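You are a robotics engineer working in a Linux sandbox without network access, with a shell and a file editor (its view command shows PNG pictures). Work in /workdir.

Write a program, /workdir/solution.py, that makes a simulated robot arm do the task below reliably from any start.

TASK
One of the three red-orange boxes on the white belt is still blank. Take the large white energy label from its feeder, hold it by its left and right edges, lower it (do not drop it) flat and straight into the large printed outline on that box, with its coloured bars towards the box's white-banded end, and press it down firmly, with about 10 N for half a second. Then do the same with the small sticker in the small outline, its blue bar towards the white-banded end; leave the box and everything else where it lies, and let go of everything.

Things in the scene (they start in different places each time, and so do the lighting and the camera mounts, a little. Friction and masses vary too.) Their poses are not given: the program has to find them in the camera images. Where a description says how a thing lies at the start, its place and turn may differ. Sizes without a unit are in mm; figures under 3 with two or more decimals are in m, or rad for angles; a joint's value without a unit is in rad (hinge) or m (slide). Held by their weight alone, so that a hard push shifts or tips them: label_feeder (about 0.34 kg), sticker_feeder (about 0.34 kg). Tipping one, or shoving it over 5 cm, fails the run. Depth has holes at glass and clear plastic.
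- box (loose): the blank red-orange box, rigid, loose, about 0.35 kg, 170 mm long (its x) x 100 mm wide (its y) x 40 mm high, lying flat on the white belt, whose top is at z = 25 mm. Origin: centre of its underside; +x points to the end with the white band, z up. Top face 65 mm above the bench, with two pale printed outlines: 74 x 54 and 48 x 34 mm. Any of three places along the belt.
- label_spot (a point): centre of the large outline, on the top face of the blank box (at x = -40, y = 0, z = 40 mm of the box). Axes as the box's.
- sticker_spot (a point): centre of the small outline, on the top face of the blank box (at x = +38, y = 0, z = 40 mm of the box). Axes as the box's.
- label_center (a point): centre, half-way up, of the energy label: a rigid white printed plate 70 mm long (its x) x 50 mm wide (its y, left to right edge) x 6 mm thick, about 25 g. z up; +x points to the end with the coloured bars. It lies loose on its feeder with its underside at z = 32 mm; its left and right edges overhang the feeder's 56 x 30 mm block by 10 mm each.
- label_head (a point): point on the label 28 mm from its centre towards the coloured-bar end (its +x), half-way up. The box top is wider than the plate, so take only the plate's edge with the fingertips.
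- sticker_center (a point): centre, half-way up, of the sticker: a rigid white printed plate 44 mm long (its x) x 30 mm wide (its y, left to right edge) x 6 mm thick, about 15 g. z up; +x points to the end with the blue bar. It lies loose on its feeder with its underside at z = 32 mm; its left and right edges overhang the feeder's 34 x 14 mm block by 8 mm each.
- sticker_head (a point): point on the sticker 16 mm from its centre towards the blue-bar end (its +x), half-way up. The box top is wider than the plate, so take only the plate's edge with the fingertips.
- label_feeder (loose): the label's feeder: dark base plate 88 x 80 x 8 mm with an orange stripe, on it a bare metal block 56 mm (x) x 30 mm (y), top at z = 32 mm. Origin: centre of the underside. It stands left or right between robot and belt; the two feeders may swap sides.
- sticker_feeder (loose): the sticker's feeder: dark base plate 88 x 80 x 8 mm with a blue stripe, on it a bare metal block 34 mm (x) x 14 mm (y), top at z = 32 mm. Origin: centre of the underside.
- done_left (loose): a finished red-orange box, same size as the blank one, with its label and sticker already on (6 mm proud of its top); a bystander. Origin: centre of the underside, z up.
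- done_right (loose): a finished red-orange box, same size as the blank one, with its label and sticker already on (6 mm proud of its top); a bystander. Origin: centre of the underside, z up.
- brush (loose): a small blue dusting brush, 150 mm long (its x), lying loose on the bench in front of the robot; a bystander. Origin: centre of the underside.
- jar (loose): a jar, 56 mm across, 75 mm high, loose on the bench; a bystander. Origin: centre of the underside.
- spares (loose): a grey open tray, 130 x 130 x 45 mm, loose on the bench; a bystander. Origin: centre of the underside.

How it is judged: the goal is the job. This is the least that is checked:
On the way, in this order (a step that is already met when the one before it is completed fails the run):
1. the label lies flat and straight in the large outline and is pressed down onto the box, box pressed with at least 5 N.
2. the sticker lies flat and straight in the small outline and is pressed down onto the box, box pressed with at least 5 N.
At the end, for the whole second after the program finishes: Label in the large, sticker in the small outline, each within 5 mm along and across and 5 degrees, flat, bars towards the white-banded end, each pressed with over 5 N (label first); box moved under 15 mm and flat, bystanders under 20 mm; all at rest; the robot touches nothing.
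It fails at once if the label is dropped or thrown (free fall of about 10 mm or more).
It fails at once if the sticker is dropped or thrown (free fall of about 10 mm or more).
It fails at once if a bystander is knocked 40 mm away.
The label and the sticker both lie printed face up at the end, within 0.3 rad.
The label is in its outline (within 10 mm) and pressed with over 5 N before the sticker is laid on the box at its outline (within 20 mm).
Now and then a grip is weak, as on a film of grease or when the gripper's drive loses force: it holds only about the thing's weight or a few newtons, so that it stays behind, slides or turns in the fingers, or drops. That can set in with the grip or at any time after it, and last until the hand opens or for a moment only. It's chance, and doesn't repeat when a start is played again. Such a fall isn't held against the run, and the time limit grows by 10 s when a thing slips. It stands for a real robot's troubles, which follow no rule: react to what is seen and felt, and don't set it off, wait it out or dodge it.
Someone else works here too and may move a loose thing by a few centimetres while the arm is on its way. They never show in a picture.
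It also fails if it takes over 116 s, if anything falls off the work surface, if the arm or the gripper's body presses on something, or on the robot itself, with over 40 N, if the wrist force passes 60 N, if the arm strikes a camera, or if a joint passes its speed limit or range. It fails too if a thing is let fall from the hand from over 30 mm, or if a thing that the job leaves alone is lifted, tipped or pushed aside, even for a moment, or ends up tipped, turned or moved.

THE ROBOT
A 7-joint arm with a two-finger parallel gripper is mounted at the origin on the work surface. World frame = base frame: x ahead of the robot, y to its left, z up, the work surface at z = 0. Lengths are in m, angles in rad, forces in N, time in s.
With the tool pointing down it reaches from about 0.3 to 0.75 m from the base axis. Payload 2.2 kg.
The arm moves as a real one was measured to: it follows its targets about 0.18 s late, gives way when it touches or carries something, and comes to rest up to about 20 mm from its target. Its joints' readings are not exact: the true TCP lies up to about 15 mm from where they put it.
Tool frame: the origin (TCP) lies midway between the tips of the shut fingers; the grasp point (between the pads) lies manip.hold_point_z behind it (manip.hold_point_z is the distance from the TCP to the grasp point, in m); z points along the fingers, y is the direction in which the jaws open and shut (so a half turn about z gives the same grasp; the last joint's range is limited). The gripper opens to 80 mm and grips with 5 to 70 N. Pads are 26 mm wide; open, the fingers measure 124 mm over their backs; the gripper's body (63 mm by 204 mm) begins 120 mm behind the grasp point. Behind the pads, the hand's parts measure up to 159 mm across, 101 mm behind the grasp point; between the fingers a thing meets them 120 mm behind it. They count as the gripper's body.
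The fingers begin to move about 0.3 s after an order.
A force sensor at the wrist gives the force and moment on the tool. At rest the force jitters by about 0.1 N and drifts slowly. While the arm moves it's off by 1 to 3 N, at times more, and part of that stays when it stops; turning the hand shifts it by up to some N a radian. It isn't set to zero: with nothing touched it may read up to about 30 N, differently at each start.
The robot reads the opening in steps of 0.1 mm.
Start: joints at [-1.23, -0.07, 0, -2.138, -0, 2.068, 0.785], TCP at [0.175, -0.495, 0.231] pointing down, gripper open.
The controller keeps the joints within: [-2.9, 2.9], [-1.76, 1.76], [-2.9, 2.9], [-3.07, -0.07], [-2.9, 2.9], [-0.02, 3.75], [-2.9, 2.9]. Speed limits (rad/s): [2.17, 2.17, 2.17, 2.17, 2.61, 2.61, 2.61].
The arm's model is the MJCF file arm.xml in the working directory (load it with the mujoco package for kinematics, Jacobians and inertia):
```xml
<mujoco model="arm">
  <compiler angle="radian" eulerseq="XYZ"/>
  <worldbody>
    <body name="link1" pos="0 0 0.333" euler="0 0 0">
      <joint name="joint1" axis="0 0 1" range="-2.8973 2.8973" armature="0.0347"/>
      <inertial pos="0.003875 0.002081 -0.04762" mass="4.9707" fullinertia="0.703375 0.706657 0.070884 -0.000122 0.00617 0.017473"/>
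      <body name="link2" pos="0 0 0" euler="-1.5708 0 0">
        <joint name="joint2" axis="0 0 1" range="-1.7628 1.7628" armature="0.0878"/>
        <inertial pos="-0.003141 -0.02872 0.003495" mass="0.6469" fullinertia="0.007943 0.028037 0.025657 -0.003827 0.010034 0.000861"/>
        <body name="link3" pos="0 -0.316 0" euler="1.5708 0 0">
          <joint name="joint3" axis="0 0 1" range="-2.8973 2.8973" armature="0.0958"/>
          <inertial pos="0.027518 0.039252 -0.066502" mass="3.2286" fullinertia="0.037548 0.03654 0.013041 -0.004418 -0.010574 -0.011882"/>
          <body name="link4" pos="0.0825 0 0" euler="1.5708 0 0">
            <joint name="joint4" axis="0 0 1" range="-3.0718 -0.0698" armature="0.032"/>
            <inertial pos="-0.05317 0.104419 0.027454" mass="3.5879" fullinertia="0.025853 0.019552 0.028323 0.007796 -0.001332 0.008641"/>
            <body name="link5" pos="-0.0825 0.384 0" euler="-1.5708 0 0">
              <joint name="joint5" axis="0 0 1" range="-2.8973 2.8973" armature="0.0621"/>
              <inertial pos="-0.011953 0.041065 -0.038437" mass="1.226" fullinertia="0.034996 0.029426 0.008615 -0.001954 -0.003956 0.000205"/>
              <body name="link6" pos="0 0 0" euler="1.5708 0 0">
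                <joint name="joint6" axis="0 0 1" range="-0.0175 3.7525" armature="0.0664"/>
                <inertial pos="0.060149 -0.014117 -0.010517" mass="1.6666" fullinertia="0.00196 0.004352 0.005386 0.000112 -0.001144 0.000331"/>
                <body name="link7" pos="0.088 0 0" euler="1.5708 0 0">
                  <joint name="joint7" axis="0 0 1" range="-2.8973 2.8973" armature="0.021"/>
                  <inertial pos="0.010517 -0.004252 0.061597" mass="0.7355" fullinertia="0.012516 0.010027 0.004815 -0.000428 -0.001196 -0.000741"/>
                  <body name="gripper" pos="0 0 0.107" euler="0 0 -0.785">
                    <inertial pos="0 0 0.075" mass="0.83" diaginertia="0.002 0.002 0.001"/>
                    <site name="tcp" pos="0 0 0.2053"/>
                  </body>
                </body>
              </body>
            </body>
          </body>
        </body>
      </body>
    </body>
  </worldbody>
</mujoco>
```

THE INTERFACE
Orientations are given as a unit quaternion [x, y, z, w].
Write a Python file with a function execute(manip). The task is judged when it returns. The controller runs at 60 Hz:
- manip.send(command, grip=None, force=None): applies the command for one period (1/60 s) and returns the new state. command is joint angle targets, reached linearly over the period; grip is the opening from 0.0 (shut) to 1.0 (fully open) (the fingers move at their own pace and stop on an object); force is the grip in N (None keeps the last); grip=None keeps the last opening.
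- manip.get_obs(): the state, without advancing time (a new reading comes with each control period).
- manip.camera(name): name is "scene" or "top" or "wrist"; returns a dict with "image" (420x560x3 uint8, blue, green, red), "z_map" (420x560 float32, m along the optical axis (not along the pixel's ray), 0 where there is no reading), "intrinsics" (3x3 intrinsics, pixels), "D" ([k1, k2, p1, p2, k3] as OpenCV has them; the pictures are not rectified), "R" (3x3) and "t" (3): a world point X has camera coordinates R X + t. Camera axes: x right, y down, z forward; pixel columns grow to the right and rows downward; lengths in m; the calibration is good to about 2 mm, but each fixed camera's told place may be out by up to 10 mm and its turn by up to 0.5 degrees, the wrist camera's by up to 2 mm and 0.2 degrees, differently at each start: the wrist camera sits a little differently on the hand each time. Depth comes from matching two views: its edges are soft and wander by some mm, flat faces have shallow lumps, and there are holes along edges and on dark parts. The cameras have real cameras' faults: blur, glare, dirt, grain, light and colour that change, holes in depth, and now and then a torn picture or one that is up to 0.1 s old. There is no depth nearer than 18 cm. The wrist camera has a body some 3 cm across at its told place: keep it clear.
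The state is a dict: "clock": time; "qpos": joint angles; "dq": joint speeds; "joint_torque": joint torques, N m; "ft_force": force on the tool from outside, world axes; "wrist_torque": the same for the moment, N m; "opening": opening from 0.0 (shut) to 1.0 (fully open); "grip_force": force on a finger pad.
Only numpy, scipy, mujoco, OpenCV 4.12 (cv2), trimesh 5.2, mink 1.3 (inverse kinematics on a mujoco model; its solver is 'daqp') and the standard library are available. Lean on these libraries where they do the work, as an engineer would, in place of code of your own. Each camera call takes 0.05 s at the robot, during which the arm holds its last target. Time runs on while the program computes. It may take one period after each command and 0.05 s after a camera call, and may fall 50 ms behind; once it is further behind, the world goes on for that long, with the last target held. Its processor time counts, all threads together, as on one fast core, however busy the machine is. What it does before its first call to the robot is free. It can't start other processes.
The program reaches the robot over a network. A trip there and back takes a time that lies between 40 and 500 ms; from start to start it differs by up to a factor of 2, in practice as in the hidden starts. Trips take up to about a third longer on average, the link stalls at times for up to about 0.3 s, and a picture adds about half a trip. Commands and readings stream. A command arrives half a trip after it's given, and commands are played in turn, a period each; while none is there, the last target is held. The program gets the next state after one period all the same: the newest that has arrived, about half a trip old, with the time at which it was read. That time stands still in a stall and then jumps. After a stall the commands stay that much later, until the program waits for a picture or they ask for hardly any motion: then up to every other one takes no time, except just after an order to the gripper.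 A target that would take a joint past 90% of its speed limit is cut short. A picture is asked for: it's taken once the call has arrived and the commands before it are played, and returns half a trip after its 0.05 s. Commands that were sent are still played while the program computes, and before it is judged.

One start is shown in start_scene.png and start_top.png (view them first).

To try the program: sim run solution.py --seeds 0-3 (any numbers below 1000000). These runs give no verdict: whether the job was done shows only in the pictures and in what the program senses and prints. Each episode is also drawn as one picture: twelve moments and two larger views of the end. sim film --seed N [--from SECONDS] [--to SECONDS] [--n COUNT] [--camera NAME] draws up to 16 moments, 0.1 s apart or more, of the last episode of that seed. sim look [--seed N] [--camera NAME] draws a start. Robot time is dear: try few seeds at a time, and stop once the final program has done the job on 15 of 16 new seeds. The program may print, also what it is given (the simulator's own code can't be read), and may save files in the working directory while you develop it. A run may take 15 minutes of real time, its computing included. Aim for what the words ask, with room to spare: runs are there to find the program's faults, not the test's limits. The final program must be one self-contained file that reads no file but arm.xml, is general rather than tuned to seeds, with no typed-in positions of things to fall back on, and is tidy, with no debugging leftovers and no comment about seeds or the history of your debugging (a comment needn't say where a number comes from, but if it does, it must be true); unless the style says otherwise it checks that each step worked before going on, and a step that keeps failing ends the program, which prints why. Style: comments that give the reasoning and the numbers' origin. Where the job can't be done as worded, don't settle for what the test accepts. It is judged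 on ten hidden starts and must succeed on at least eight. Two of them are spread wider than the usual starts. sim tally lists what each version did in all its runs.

View /workdir/start_scene.png

View /workdir/start_top.png

```bash
cd /workdir; ls -la; sim --help; sim run --help; sim look --help; sim film --help; nproc; python -V
```

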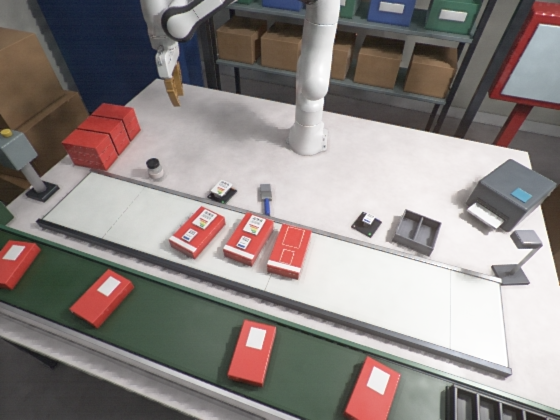

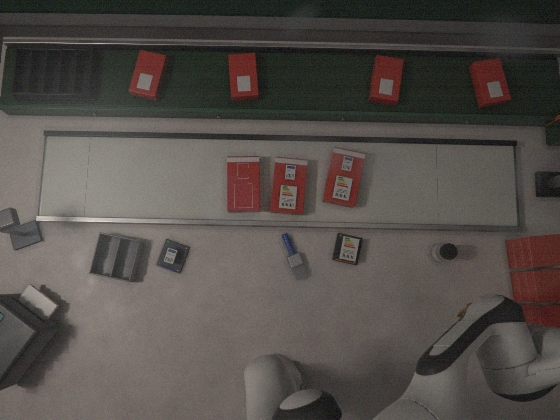

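```text
total 684
drwxr-xr-x  3 agent agent   4096 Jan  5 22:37 .
drwxr-xr-x 23 root  root    4096 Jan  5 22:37 ..
-rw-r--r--  1 agent agent   2540 Jan  1  1970 arm.xml
drwxr-xr-x  2 agent agent   4096 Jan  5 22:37 pics
-rw-r--r--  1 agent agent 317212 Jan  1  1970 start_scene.png
-rw-r--r--  1 agent agent 363804 Jan  1  1970 start_top.png
usage: sim [-h] {run,look,film,tally} ...

positional arguments:
  {run,look,film,tally}

options:
  -h, --help            show this help message and exit
usage: sim run [-h] [--seeds SEEDS] [--film] program

positional arguments:
  program

options:
  -h, --help     show this help message and exit
  --seeds SEEDS
  --film
usage: sim look [-h] [--seed SEED] [--camera CAMERA]

options:
  -h, --help       show this help message and exit
  --seed SEED
  --camera CAMERA
usage: sim film [-h] [--seed SEED] [--from START] [--to STOP] [--n N]
                [--camera CAMERA]

options:
  -h, --help       show this help message and exit
  --seed SEED
  --from START
  --to STOP
  --n N
  --camera CAMERA
4
Python 3.13.15
```

```bash
cd /workdir; mkdir -p dev data; cat > dev/p0.py <<'E'
import numpy as np, pickle, time, os
def execute(manip):
    np.set_printoptions(precision=4,suppress=True)
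    o=manip.get_obs(); print(o, manip.hold_point_z, [a for a in dir(manip) if not a.startswith('_')])
    d={'o':o}
    for n in ('scene','top','wrist'):
        c=manip.camera(n); d[n]=c
        print(n,manip.get_obs()['clock'],{k:v for k,v in c.items() if k not in('image','z_map')}, -c['R'].T@c['t'])
    pickle.dump(d,open('data/start_%d.pkl'%(time.time_ns()%10**9),'wb'))
E
sim run dev/p0.py --seeds 0-1; ls data pics
```

```text
seed 0: ran (2.15 s)
  peaks (forces smoothed over 0.04 s; joint_speed as a share of its limit): {'wrist_N': 0.06, 'joint_speed': 0.0}
  printed:
    {'clock': 0.0, 'qpos': array([-1.23  , -0.0699,  0.    , -2.1405, -0.    ,  2.0679,  0.785 ]), 'dq': array([-0.0029, -0.0013, -0.0024, -0.    ,  0.0012,  0.0046,  0.0006]), 'joint_torque': array([ -0.0296, -28.0184,  -0.0548,  22.9452,   0.5653,   2.4564,
             0.0351]), 'ft_force': array([  8.244 ,  15.8848, -26.6097]), 'wrist_torque': array([ 0.4854, -0.0182,  0.1377]), 'grip_force': 0.0, 'opening': 0.9999503105590062} 0.0189 ['Unreachable', 'camera', 'get_obs', 'hold_point_z', 'send']
    scene 0.2083 {'intrinsics': array([[342.8338,   0.    , 279.4825],
           [  0.    , 342.3788, 208.345 ],
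           [  0.    ,   0.    ,   1.    ]]), 'D': array([-0.0513,  0.063 , -0.0003,  0.0013, -0.0217]), 'R': array([[-0.3134,  0.9496,  0.01  ],
           [ 0.716 ,  0.2431, -0.6544],
           [-0.6238, -0.1979, -0.7561]]), 't': array([ 0.1169, -0.274 ,  1.5117])} [1.1758 0.2548 0.9626]
    top 0.4917 {'intrinsics': array([[412.7375,   0.    , 267.425 ],
           [  0.    , 412.7375, 230.4125],
           [  0.    ,   0.    ,   1.    ]]), 'D': array([-0.0166,  0.    ,  0.    ,  0.    ,  0.    ]), 'R': array([[-0.0102, -0.9999,  0.0013],
           [-0.9925,  0.0099, -0.1218],
           [ 0.1218, -0.0025, -0.9925]]), 't': array([0.007 , 0.4589, 1.2574])} [0.3023 0.0056 1.3039]
    wrist 0.775 {'intrinsics': array([[404.8625,   0.    , 278.45  ],
           [  0.    , 404.8275, 211.5037],
           [  0.    ,   0.    ,   1.    ]]), 'D': array([ 0.009 , -0.0568,  0.0005, -0.0011,  0.0379]), 'R': array([[-0.9423, -0.3346, -0.0008],
           [-0.3241,  0.9122,  0.2506],
           [-0.0832,  0.2364, -0.9681]]), 't': array([-0.0007,  0.4745,  0.5509])} [ 0.199  -0.5633  0.4144]
seed 1: ran (2.44 s)
  peaks (forces smoothed over 0.04 s; joint_speed as a share of its limit): {'wrist_N': 0.06, 'joint_speed': 0.0}
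  printed:
    {'clock': 0.0, 'qpos': array([-1.23  , -0.0699,  0.    , -2.1405,  0.    ,  2.0679,  0.785 ]), 'dq': array([-0.0025, -0.0003,  0.003 ,  0.0024,  0.0015,  0.0024,  0.0014]), 'joint_torque': array([ -0.0255, -27.9876,  -0.04  ,  22.9819,   0.5928,   2.4683,
             0.0347]), 'ft_force': array([  2.3765, -15.115 ,  -6.8609]), 'wrist_torque': array([ 0.0305, -0.0126,  0.0224]), 'grip_force': 0.0, 'opening': 0.9999503105590062} 0.0189 ['Unreachable', 'camera', 'get_obs', 'hold_point_z', 'send']
    scene 0.2667 {'intrinsics': array([[342.8338,   0.    , 279.4825],
           [  0.    , 342.3788, 208.345 ],
           [  0.    ,   0.    ,   1.    ]]), 'D': array([-0.0513,  0.063 , -0.0003,  0.0013, -0.0217]), 'R': array([[-0.2793,  0.9602,  0.0082],
           [ 0.7182,  0.2146, -0.6619],
           [-0.6373, -0.1789, -0.7496]]), 't': array([ 0.0968, -0.2889,  1.484 ])} [1.1803 0.2346 0.9203]
    top 0.65 {'intrinsics': array([[412.7375,   0.    , 267.425 ],
           [  0.    , 412.7375, 230.4125],
           [  0.    ,   0.    ,   1.    ]]), 'D': array([-0.0166,  0.    ,  0.    ,  0.    ,  0.    ]), 'R': array([[-0.0199, -0.9998, -0.0064],
           [-0.9913,  0.0206, -0.1304],
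           [ 0.1305,  0.0037, -0.9914]]), 't': array([0.0317, 0.4494, 1.2739])} [0.2798 0.0177 1.3218]
    wrist 1.0333 {'intrinsics': array([[404.8625,   0.    , 278.45  ],
           [  0.    , 404.8275, 211.5037],
           [  0.    ,   0.    ,   1.    ]]), 'D': array([ 0.009 , -0.0568,  0.0005, -0.0011,  0.0379]), 'R': array([[-0.9423, -0.3346, -0.0008],
           [-0.3241,  0.9122,  0.2506],
           [-0.0832,  0.2364, -0.9681]]), 't': array([-0.0007,  0.4745,  0.5509])} [ 0.199  -0.5633  0.4144]
2 run
data:
start_327955535.pkl
start_490491021.pkl

pics:
```

```bash
cd /workdir; cat > dev/a0.py <<'E'
import numpy as np,pickle,glob,cv2,mujoco
np.set_printoptions(precision=4,suppress=True)
m=mujoco.MjModel.from_xml_path('arm.xml');D=mujoco.MjData(m)
rows=[]
for f in sorted(glob.glob('data/start*')):
    d=pickle.load(open(f,'rb'));D.qpos[:]=d['o']['qpos'];mujoco.mj_kinematics(m,D)
    p=D.site_xpos[0];R=D.site_xmat[0].reshape(3,3);c=d['wrist']
    print(p,R,R.T@(-c['R'].T@c['t']-p),R.T@c['R'].T)
    z=cv2.applyColorMap(np.clip((d['top']['z_map']-1.1)*800,0,255).astype(np.uint8),2)
    zw=cv2.applyColorMap(np.clip((c['z_map'])*500,0,255).astype(np.uint8),2)
    rows.append(np.hstack([c['image'],zw,z]))
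cv2.imwrite('pics/a.png',np.vstack(rows))
E
python dev/a0.py; for s in 2 3 4 5; do sim look --seed $s --camera top; done
```

View /workdir/pics/a.png

```text
[ 0.1751 -0.4938  0.2298] [[ 0.3342 -0.9425 -0.0009]
 [-0.9425 -0.3342  0.0026]
 [-0.0027 -0.     -1.    ]] [ 0.073   0.0008 -0.1848] [[ 0.0004 -0.9688 -0.248 ]
 [ 1.      0.0006 -0.0006]
 [ 0.0008 -0.248   0.9688]]
[ 0.1751 -0.4938  0.2298] [[ 0.3342 -0.9425 -0.0009]
 [-0.9425 -0.3342  0.0026]
 [-0.0027 -0.     -1.    ]] [ 0.073   0.0008 -0.1848] [[ 0.0004 -0.9688 -0.248 ]
 [ 1.      0.0006 -0.0006]
 [ 0.0008 -0.248   0.9688]]
picture: /workdir/pics/look_1.png
picture: /workdir/pics/look_2.png
picture: /workdir/pics/look_3.png
picture: /workdir/pics/look_4.png
```

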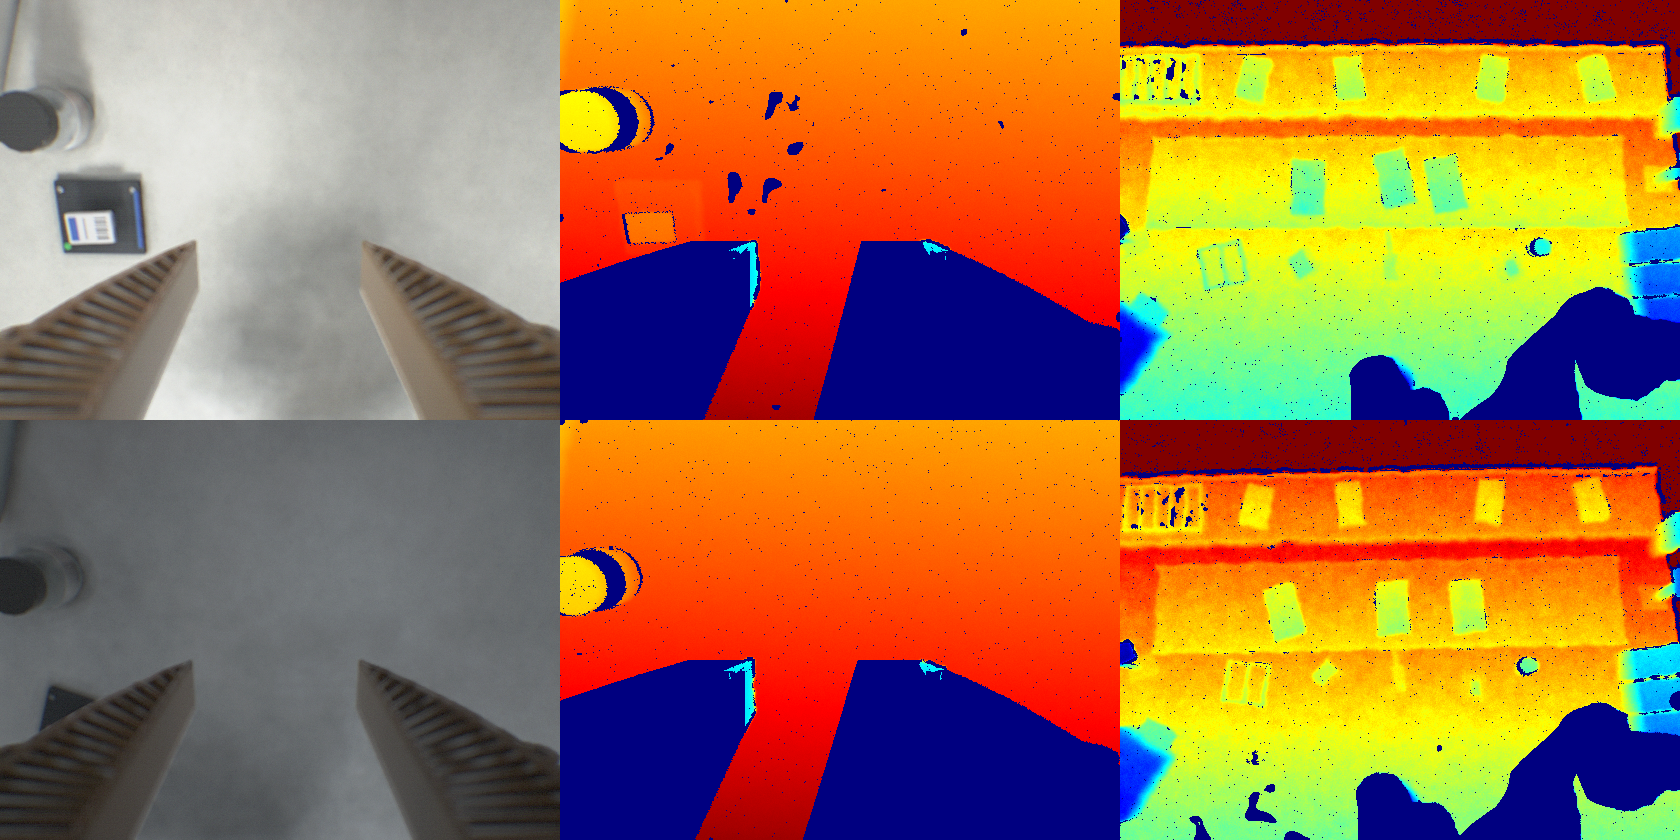

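```bash
cd /workdir; for s in 6 7 8 9 10 11 12 13; do sim look --seed $s --camera top >/dev/null; done; python -c "
import cv2,numpy as np
I=[cv2.imread('pics/look_%d.png'%i) for i in range(1,13)];print(I[0].shape)
I=[cv2.resize(i,(560,420))[110:330,60:500] for i in I]
I=[cv2.resize(i,None,fx=1.5,fy=1.5,interpolation=cv2.INTER_CUBIC) for i in I]
cv2.imwrite('pics/a.png',np.vstack([np.hstack(I[k:k+3]) for k in range(0,12,3)]))"
```

View /workdir/pics/a.png

```text
(420, 560, 3)
```

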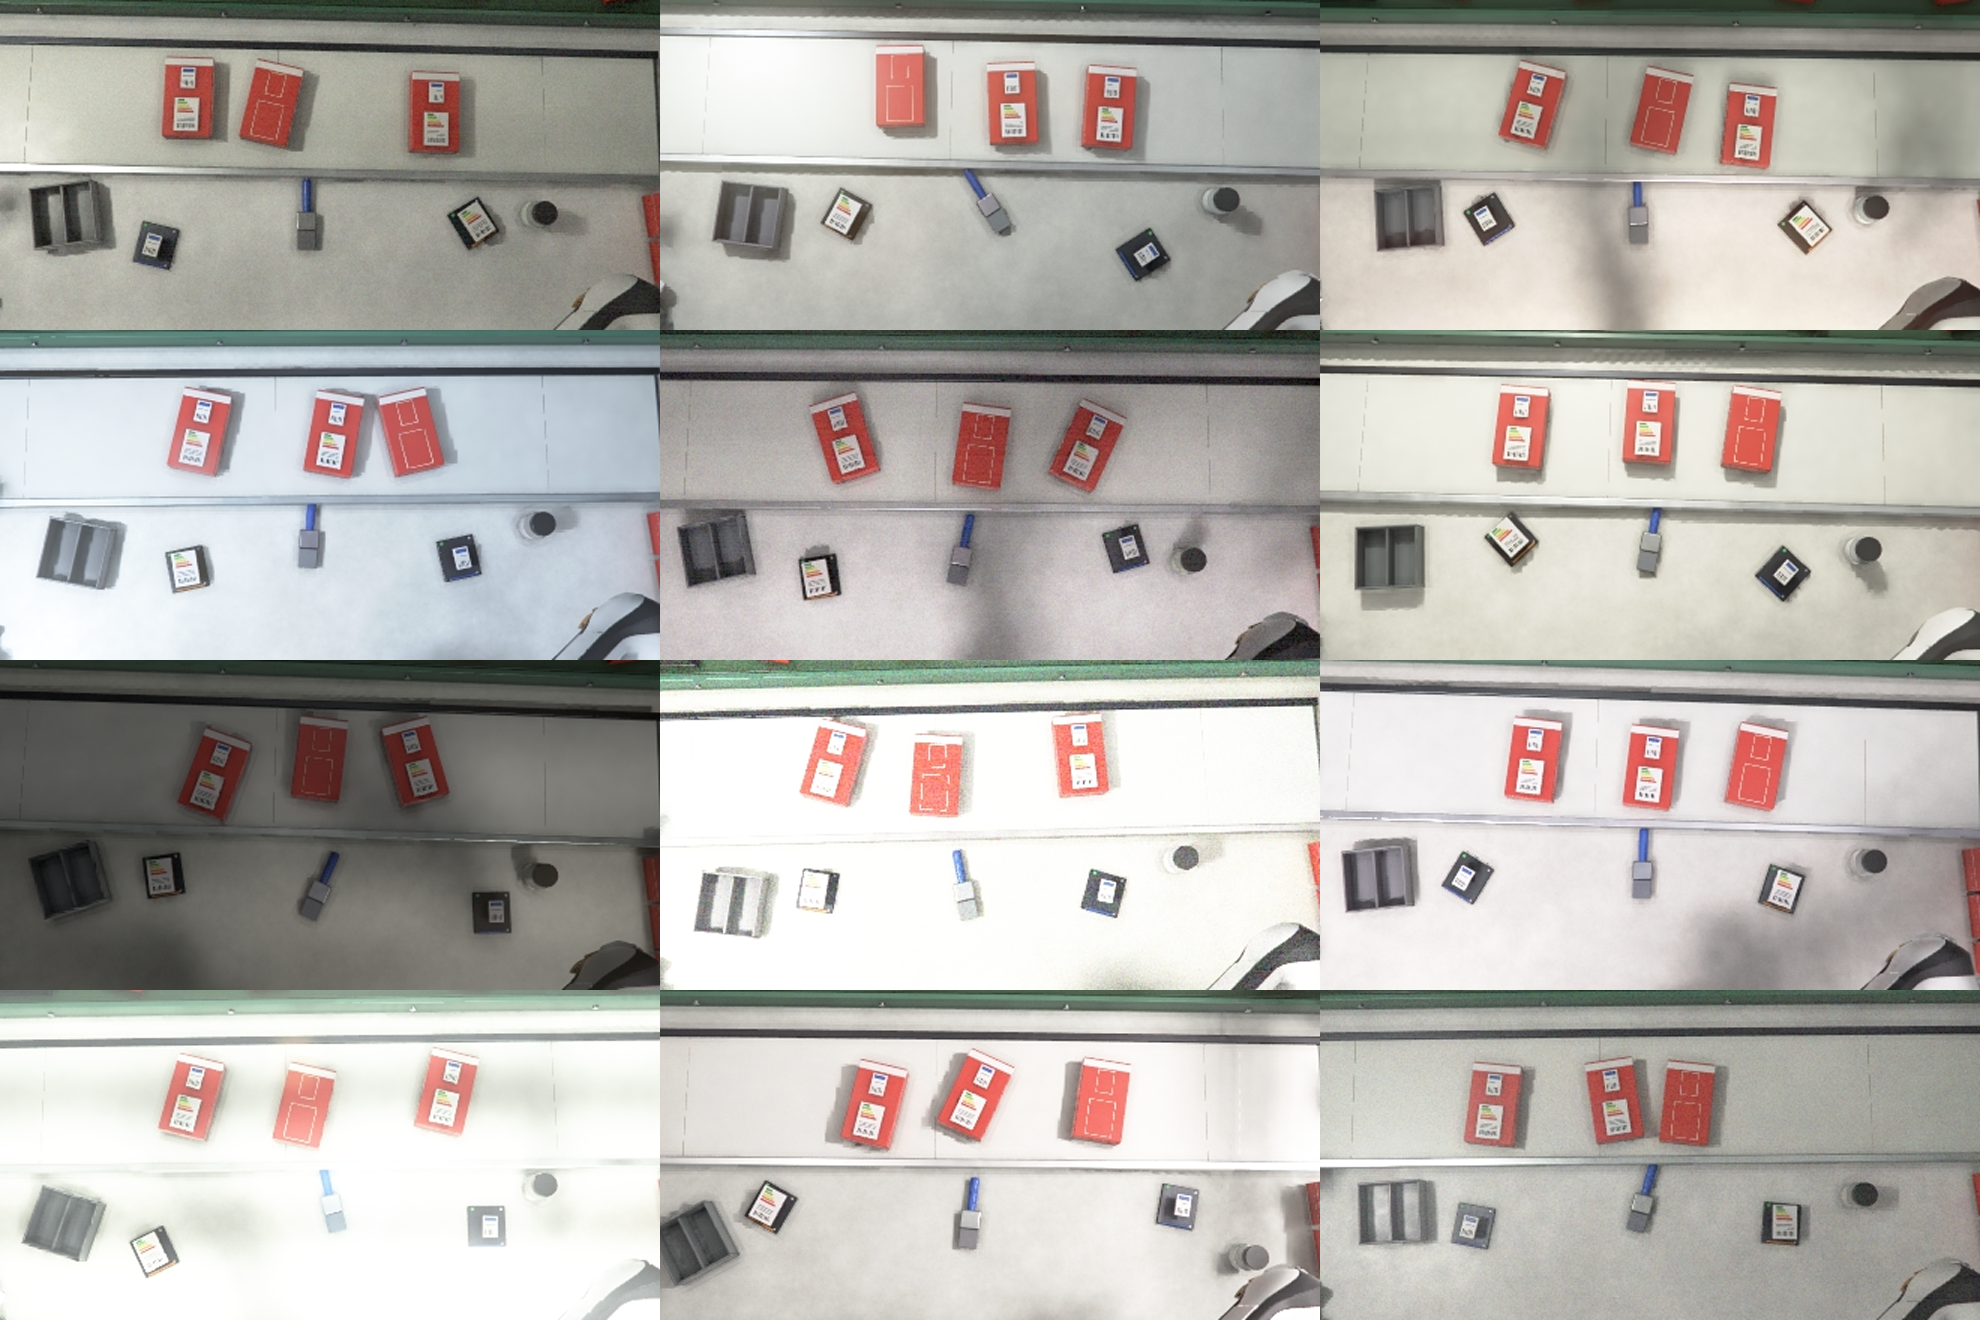

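```bash
cd /workdir; cat > dev/a1.py <<'E'
import numpy as np,pickle,glob,cv2
rows=[]
for f in sorted(glob.glob('data/start*')):
    c=pickle.load(open(f,'rb'))['top'];print(f,c['t'])
    xs=np.arange(.85,.2,-.002);ys=np.arange(.7,-.7,-.002)
    X,Y=np.meshgrid(xs,ys,indexing='ij')
    u,v=np.meshgrid(np.arange(560),np.arange(420))
    n=cv2.undistortPoints(np.stack([u,v],-1).reshape(-1,1,2).astype(float),c['intrinsics'],c['D']).reshape(420,560,2)
    P=(np.dstack([n,np.ones((420,560))])*c['z_map'][...,None]-c['t'])@c['R']
    uv=cv2.projectPoints(np.stack([X,Y,X*0+.04],-1).reshape(-1,3),cv2.Rodrigues(c['R'])[0],c['t'],c['intrinsics'],c['D'])[0].reshape(*X.shape,2).astype('f')
    h=cv2.remap(P[...,2].astype('f'),uv,None,0)
    rows.append(np.hstack([cv2.remap(c['image'],uv,None,1),cv2.applyColorMap(np.clip((h+.02)*2200,0,255).astype(np.uint8),2)]))
cv2.imwrite('pics/a.png',np.vstack(rows))
E
python dev/a1.py
```

View /workdir/pics/a.png

```text
data/start_327955535.pkl [0.00702072 0.45885109 1.25739947]
data/start_490491021.pkl [0.0317109  0.44937079 1.27392144]
```

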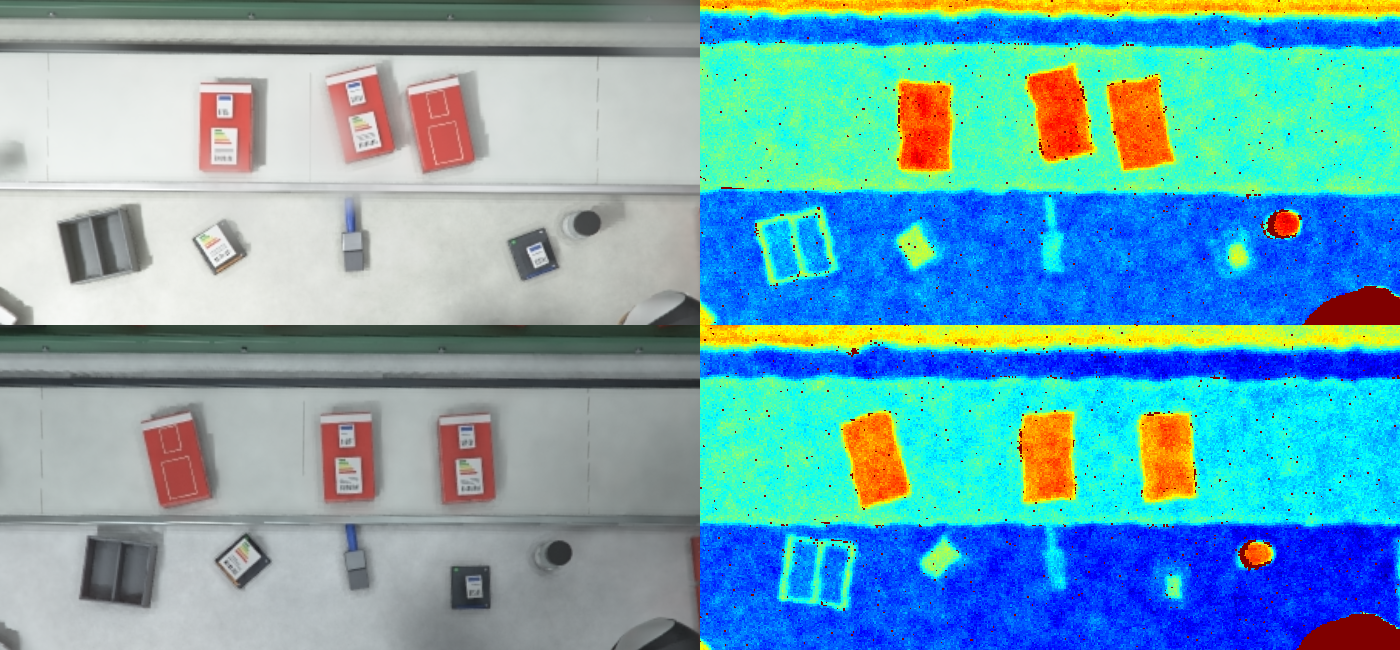

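```bash
cd /workdir; cat > dev/p1.py <<'E'
import numpy as np, pickle, mujoco, mink
from scipy.spatial.transform import Rotation as Ro
m=mujoco.MjModel.from_xml_path('arm.xml');D=mujoco.MjData(m)
cfg=mink.Configuration(m);task=mink.FrameTask('tcp','site',1,.3,lm_damping=1e-3);post=mink.PostureTask(m,cost=np.array([0,0,1,0,0,0,0])*.01+1e-4)
def fk(q):
    D.qpos[:]=q;mujoco.mj_kinematics(m,D);return D.site_xpos[0].copy(),D.site_xmat[0].reshape(3,3).copy()
def down(y): return Ro.from_euler('xz',[np.pi,y]).as_matrix()
def ik(p,R):
    task.set_target(mink.SE3.from_rotation_and_translation(mink.SO3.from_matrix(R),p))
    for i in range(2): cfg.integrate_inplace(mink.solve_ik(cfg,[task,post],1,'daqp',damping=1e-6),1)
    return cfg.q.copy()
def execute(manip):
    np.set_printoptions(precision=4,suppress=True)
    o=manip.get_obs();cfg.update(o['qpos']);post.set_target(o['qpos'])
    L=[];P=[];cur=np.r_[fk(o['qpos'])[0],-1.23];S={'g':1.}
    def send(x):
        q=ik(x[:3],down(x[3]));o=manip.send(q,S['g'],20);L.append((x.copy(),q,o));return o
    def go(x,T,w=1.):
        nonlocal cur;x=np.array(x,float)
        for s in np.linspace(0,1,int(T*60)): send(cur+(x-cur)*(10*s**3-15*s**4+6*s**5))
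        cur=x
        for i in range(int(w*60)):o=send(x)
        print(x,(fk(o['qpos'])[0]-x[:3])*1e3,(o['qpos']-cfg.q)*1e3,o['ft_force'])
    def pic(n): P.append((n,manip.camera('wrist'),manip.get_obs()))
    for n,x,y,a,z0 in(('s',.338,-.374,.35,.038),('l',.356,.264,.6,.038),('b',.56,-.19,.23,.065)):
        go([x,y,z0+.11,a],2.2);pic(n)
        go([x,y,z0+.06,a],.8);pic(n)
        go([x,y,z0+.03,a],.8);pic(n)
        if n!='b':go([x,y,z0+.11,a],.8,.1)
    S['g']=0
    for d in([.01,0,0,0],[-.01,0,0,0],[0,.01,0,0],[0,-.01,0,0]):go(cur+d,1.5,.5)
    pic('c');f0=manip.get_obs()['ft_force']
    for i in range(600):
        cur[2]-=.008/60;o=send(cur)
        if o['ft_force'][2]-f0[2]>10:break
    go(cur,.1,1);pic('c')
    go(cur+[0,0,.04,0],3)
    pickle.dump((L,P),open('data/p1.pkl','wb'))
E
sim run dev/p1.py --seeds 0; cat > dev/a2.py <<'E'
import sys;sys.path.insert(0,'dev')
from p1 import *
import cv2
L,P=pickle.load(open('data/p1.pkl','rb'))
I=[p[1]['image'] for p in P];I.append(cv2.applyColorMap(np.clip((P[5][1]['z_map']-.17)*2000,0,255).astype(np.uint8),2))
cv2.imwrite('pics/a.png',np.vstack([np.hstack(I[k:k+3]) for k in range(0,12,3)]))
E
python dev/a2.py; python -c "import matplotlib"
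```

View /workdir/pics/a.png

```text
seed 0: ran (44.8 s, 0.07 s of it while the program computed)
  peaks (forces smoothed over 0.04 s; joint_speed as a share of its limit): {'wrist_N': 11.72, 'joint_speed': 0.71}
  printed:
    [ 0.338 -0.374  0.148  0.35 ] [-2.5631  2.6392 -0.489 ] [ -3.6985   0.3808   3.4727   2.3796   0.005  -15.3553  20.4355] [  1.3301  11.2981 -27.1111]
    [ 0.338 -0.374  0.098  0.35 ] [-2.4897  2.6632 -3.4074] [ -3.6849   6.9537   3.4601   2.5159   0.014  -10.7872  20.3241] [  1.0491  11.27   -26.5327]
    [ 0.338 -0.374  0.068  0.35 ] [-2.4629  2.7068 -2.1549] [ -3.6824   3.9803   3.4543   2.4577   0.0218 -12.788   20.3168] [  1.1511  11.6409 -26.7638]
    [ 0.338 -0.374  0.148  0.35 ] [  1.0461  -1.3066 -26.1314] [ -3.6977  47.7096   3.4714 -18.4798   0.0094  66.0573  20.0834] [  1.3422  11.5305 -26.1077]
    [0.356 0.264 0.148 0.6  ] [-4.7354 -4.9424 -4.47  ] [-13.1572  -6.2403  11.8864 -17.7873  -0.043    3.9056 -20.4359] [  0.8717   9.4437 -27.1568]
    [0.356 0.264 0.098 0.6  ] [-1.7082 -2.3876 -3.3742] [-13.1616  10.3178  11.783    5.3782  -0.0218 -10.7297 -20.4536] [  0.9168   9.5535 -26.5373]
    [0.356 0.264 0.068 0.6  ] [-1.7554 -2.2081 -2.0547] [-13.1596   6.5618  11.7143   5.321    0.0019 -13.0663 -20.4704] [  1.096    9.3639 -26.5166]
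    [0.356 0.264 0.148 0.6  ] [  2.8216   0.778  -27.113 ] [-13.1561  61.7371  11.7141 -14.1416  -0.0431  71.6885 -20.4348] [  1.9187   9.2534 -25.1841]
    [ 0.56  -0.19   0.175  0.23 ] [-2.0685  3.0452 -5.2569] [  5.3828 -10.672   -1.5708 -31.6595   0.0276  31.5702  20.9303] [  1.4946  12.1909 -26.5438]
    [ 0.56  -0.19   0.125  0.23 ] [-1.3635  2.7812 -4.7081] [ 5.3822 11.4623 -1.5758  6.7173  0.0391 -9.9223 20.9251] [  1.4582  12.4784 -26.5585]
    [ 0.56  -0.19   0.095  0.23 ] [-1.6281  2.8564 -3.153 ] [  5.3865   8.0159  -1.576    6.1984   0.0493 -11.9839  20.9162] [  1.4087  11.8398 -26.7448]
    [ 0.57  -0.19   0.095  0.23 ] [-8.6501  2.1416 -2.6266] [  0.0405 -12.4388  -1.1578 -24.1639   0.0548   1.9342  15.569 ] [  1.0349  11.6937 -26.8019]
    [ 0.56  -0.19   0.095  0.23 ] [ 0.8155  2.3199 -3.0825] [  5.3875  12.3957  -1.1552  12.2981   0.0466 -10.7799  20.915 ] [  1.2971  11.9082 -26.8252]
    [ 0.56  -0.18   0.095  0.23 ] [ 0.3125 -1.5017 -5.0225] [ -1.788   20.5717  -0.4559  19.9283   0.0497 -14.8695   4.8203] [  1.6057  11.9907 -26.5335]
    [ 0.56  -0.19   0.095  0.23 ] [-0.8019  4.3209 -4.9573] [ 6.9782 12.3934 -0.451   7.6559  0.0511 -9.9998 20.9172] [  1.4013  12.1565 -26.4797]
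    [ 0.56   -0.19    0.0558  0.23  ] [-0.7043  4.2862 15.3883] [  6.9906 -25.9653  -0.4604   9.9073   0.0657 -45.9708  20.9006] [ -1.4713  13.1537 -15.0155]
    [ 0.56   -0.19    0.0958  0.23  ] [  2.9887   3.0578 -10.1171] [ 6.9732 16.5607 -0.4519 -7.2727  0.0491 30.9627 20.92  ] [  1.4073  11.8142 -26.8961]
seed 0 drawn, picture: /workdir/pics/film_3_0.png
1 run
Traceback (most recent call last):
  File "<string>", line 1, in <module>
    import matplotlib
ModuleNotFoundError: No module named 'matplotlib'
```

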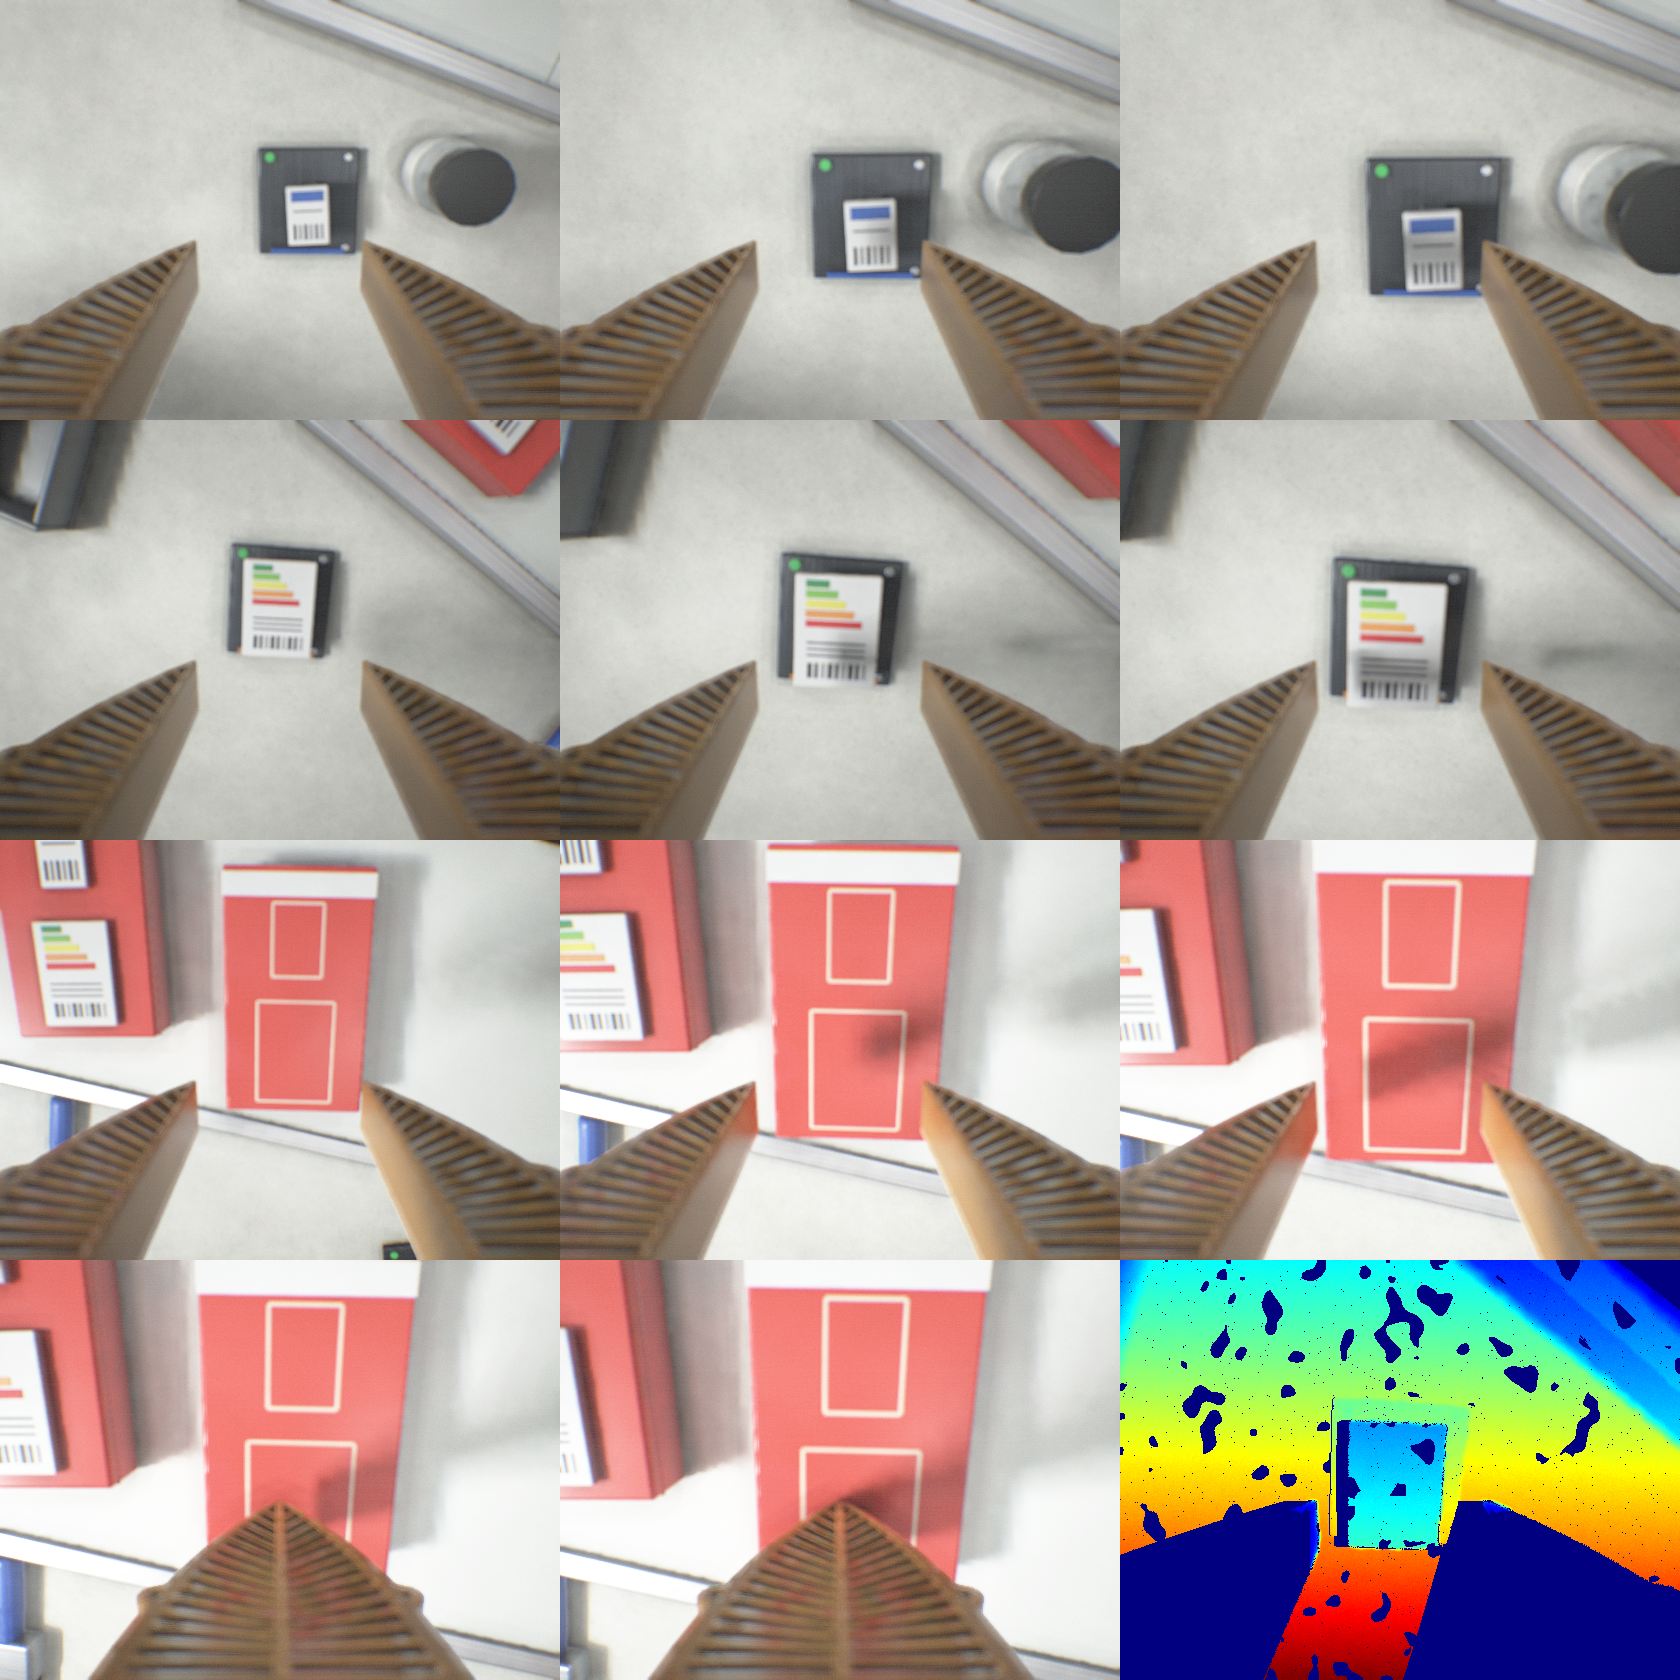

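```bash
cd /workdir; cat > dev/plot.py <<'E'
import numpy as np,cv2
COL=[(255,0,0),(0,150,0),(0,0,255),(200,0,200),(0,170,200),(150,150,0),(0,0,0)]
def plot(t,panels,fn='pics/a.png',W=1800,H=190):
    out=[]
    for name,Y in panels:
        Y=np.asarray(Y,float).reshape(len(t),-1);im=np.full((H,W,3),255,np.uint8);lo,hi=np.nanmin(Y),np.nanmax(Y)+1e-9
        X=lambda a:(a-t[0])/(t[-1]-t[0])*(W-70)+60;V=lambda y:H-8-(y-lo)/(hi-lo)*(H-16)
        st=1 if t[-1]-t[0]<50 else 5
        for s in range(int(t[0])+1,int(t[-1])+1):
            if s%st:continue
            cv2.line(im,(int(X(s)),0),(int(X(s)),H),(230,)*3);cv2.putText(im,str(s),(int(X(s)),H-2),0,.35,(90,)*3)
        for y in np.linspace(lo,hi,5):cv2.putText(im,'%.3g'%y,(2,int(V(y))+4),0,.4,(0,0,0));cv2.line(im,(60,int(V(y))),(W,int(V(y))),(235,)*3)
        if lo<0<hi:cv2.line(im,(60,int(V(0))),(W,int(V(0))),(150,)*3)
        for k in range(Y.shape[1]):cv2.polylines(im,[np.c_[X(t),V(Y[:,k])].astype(np.int32)],0,COL[k%7],1,cv2.LINE_AA)
        cv2.putText(im,name,(70,14),0,.5,(0,0,0));im[-1]=0;out.append(im)
    cv2.imwrite(fn,np.vstack(out))
E
cat > dev/a3.py <<'E'
import sys;sys.path.insert(0,'dev')
from p1 import *
from plot import plot
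np.set_printoptions(precision=3,suppress=True,linewidth=150)
L,P=pickle.load(open('data/p1.pkl','rb'))
t=np.array([l[2]['clock'] for l in L]);qc=np.array([l[1] for l in L]);g=lambda k:np.array([l[2][k] for l in L])
q,dq,F,T=g('qpos'),g('dq'),g('ft_force'),g('joint_torque')
print(t[:30],np.unique(np.round(np.diff(t),3),return_counts=True))
d=9;qd=np.r_[[qc[0]]*d,qc[:-d]]
tau=[];gr=[]
for i in range(len(t)):
    D.qpos[:]=q[i];D.qvel[:]=0;mujoco.mj_forward(m,D);J=np.zeros((6,7));mujoco.mj_jacSite(m,D,J[:3],J[3:],0)
    K=J.T@np.diag([400]*3+[15]*3)@J+np.diag([40,30,50,25,35,25,10]);B=J.T@np.diag([37]*3+[2]*3)@J+np.diag([4,6,5,5,3,2,1])
    tau.append(K@(qd[i]-q[i])-B@dq[i]);gr.append(T[i]-D.qfrc_bias)
tau=np.array(tau);gr=np.array(gr)
tt=np.arange(len(t))/60
plot(tt,[('j%d'%(j+1),np.c_[np.clip(tau[:,j],-3,3),np.clip(dq[:,j]*20,-2,2),np.clip(gr[:,j],-2,2)]) for j in range(7)]+[('F',F-F[0])])
E
python dev/a3.py
```

View /workdir/pics/a.png

```text
[0.    0.    0.    0.    0.008 0.025 0.042 0.058 0.075 0.092 0.108 0.125 0.142 0.158 0.175 0.192 0.208 0.225 0.242 0.258 0.275 0.292 0.308 0.325
 0.342 0.358 0.375 0.392 0.408 0.425] (array([0.   , 0.008, 0.017, 0.183, 0.217, 0.308, 0.317]), array([  25,    1, 2372,    1,    1,   10,    1]))
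```

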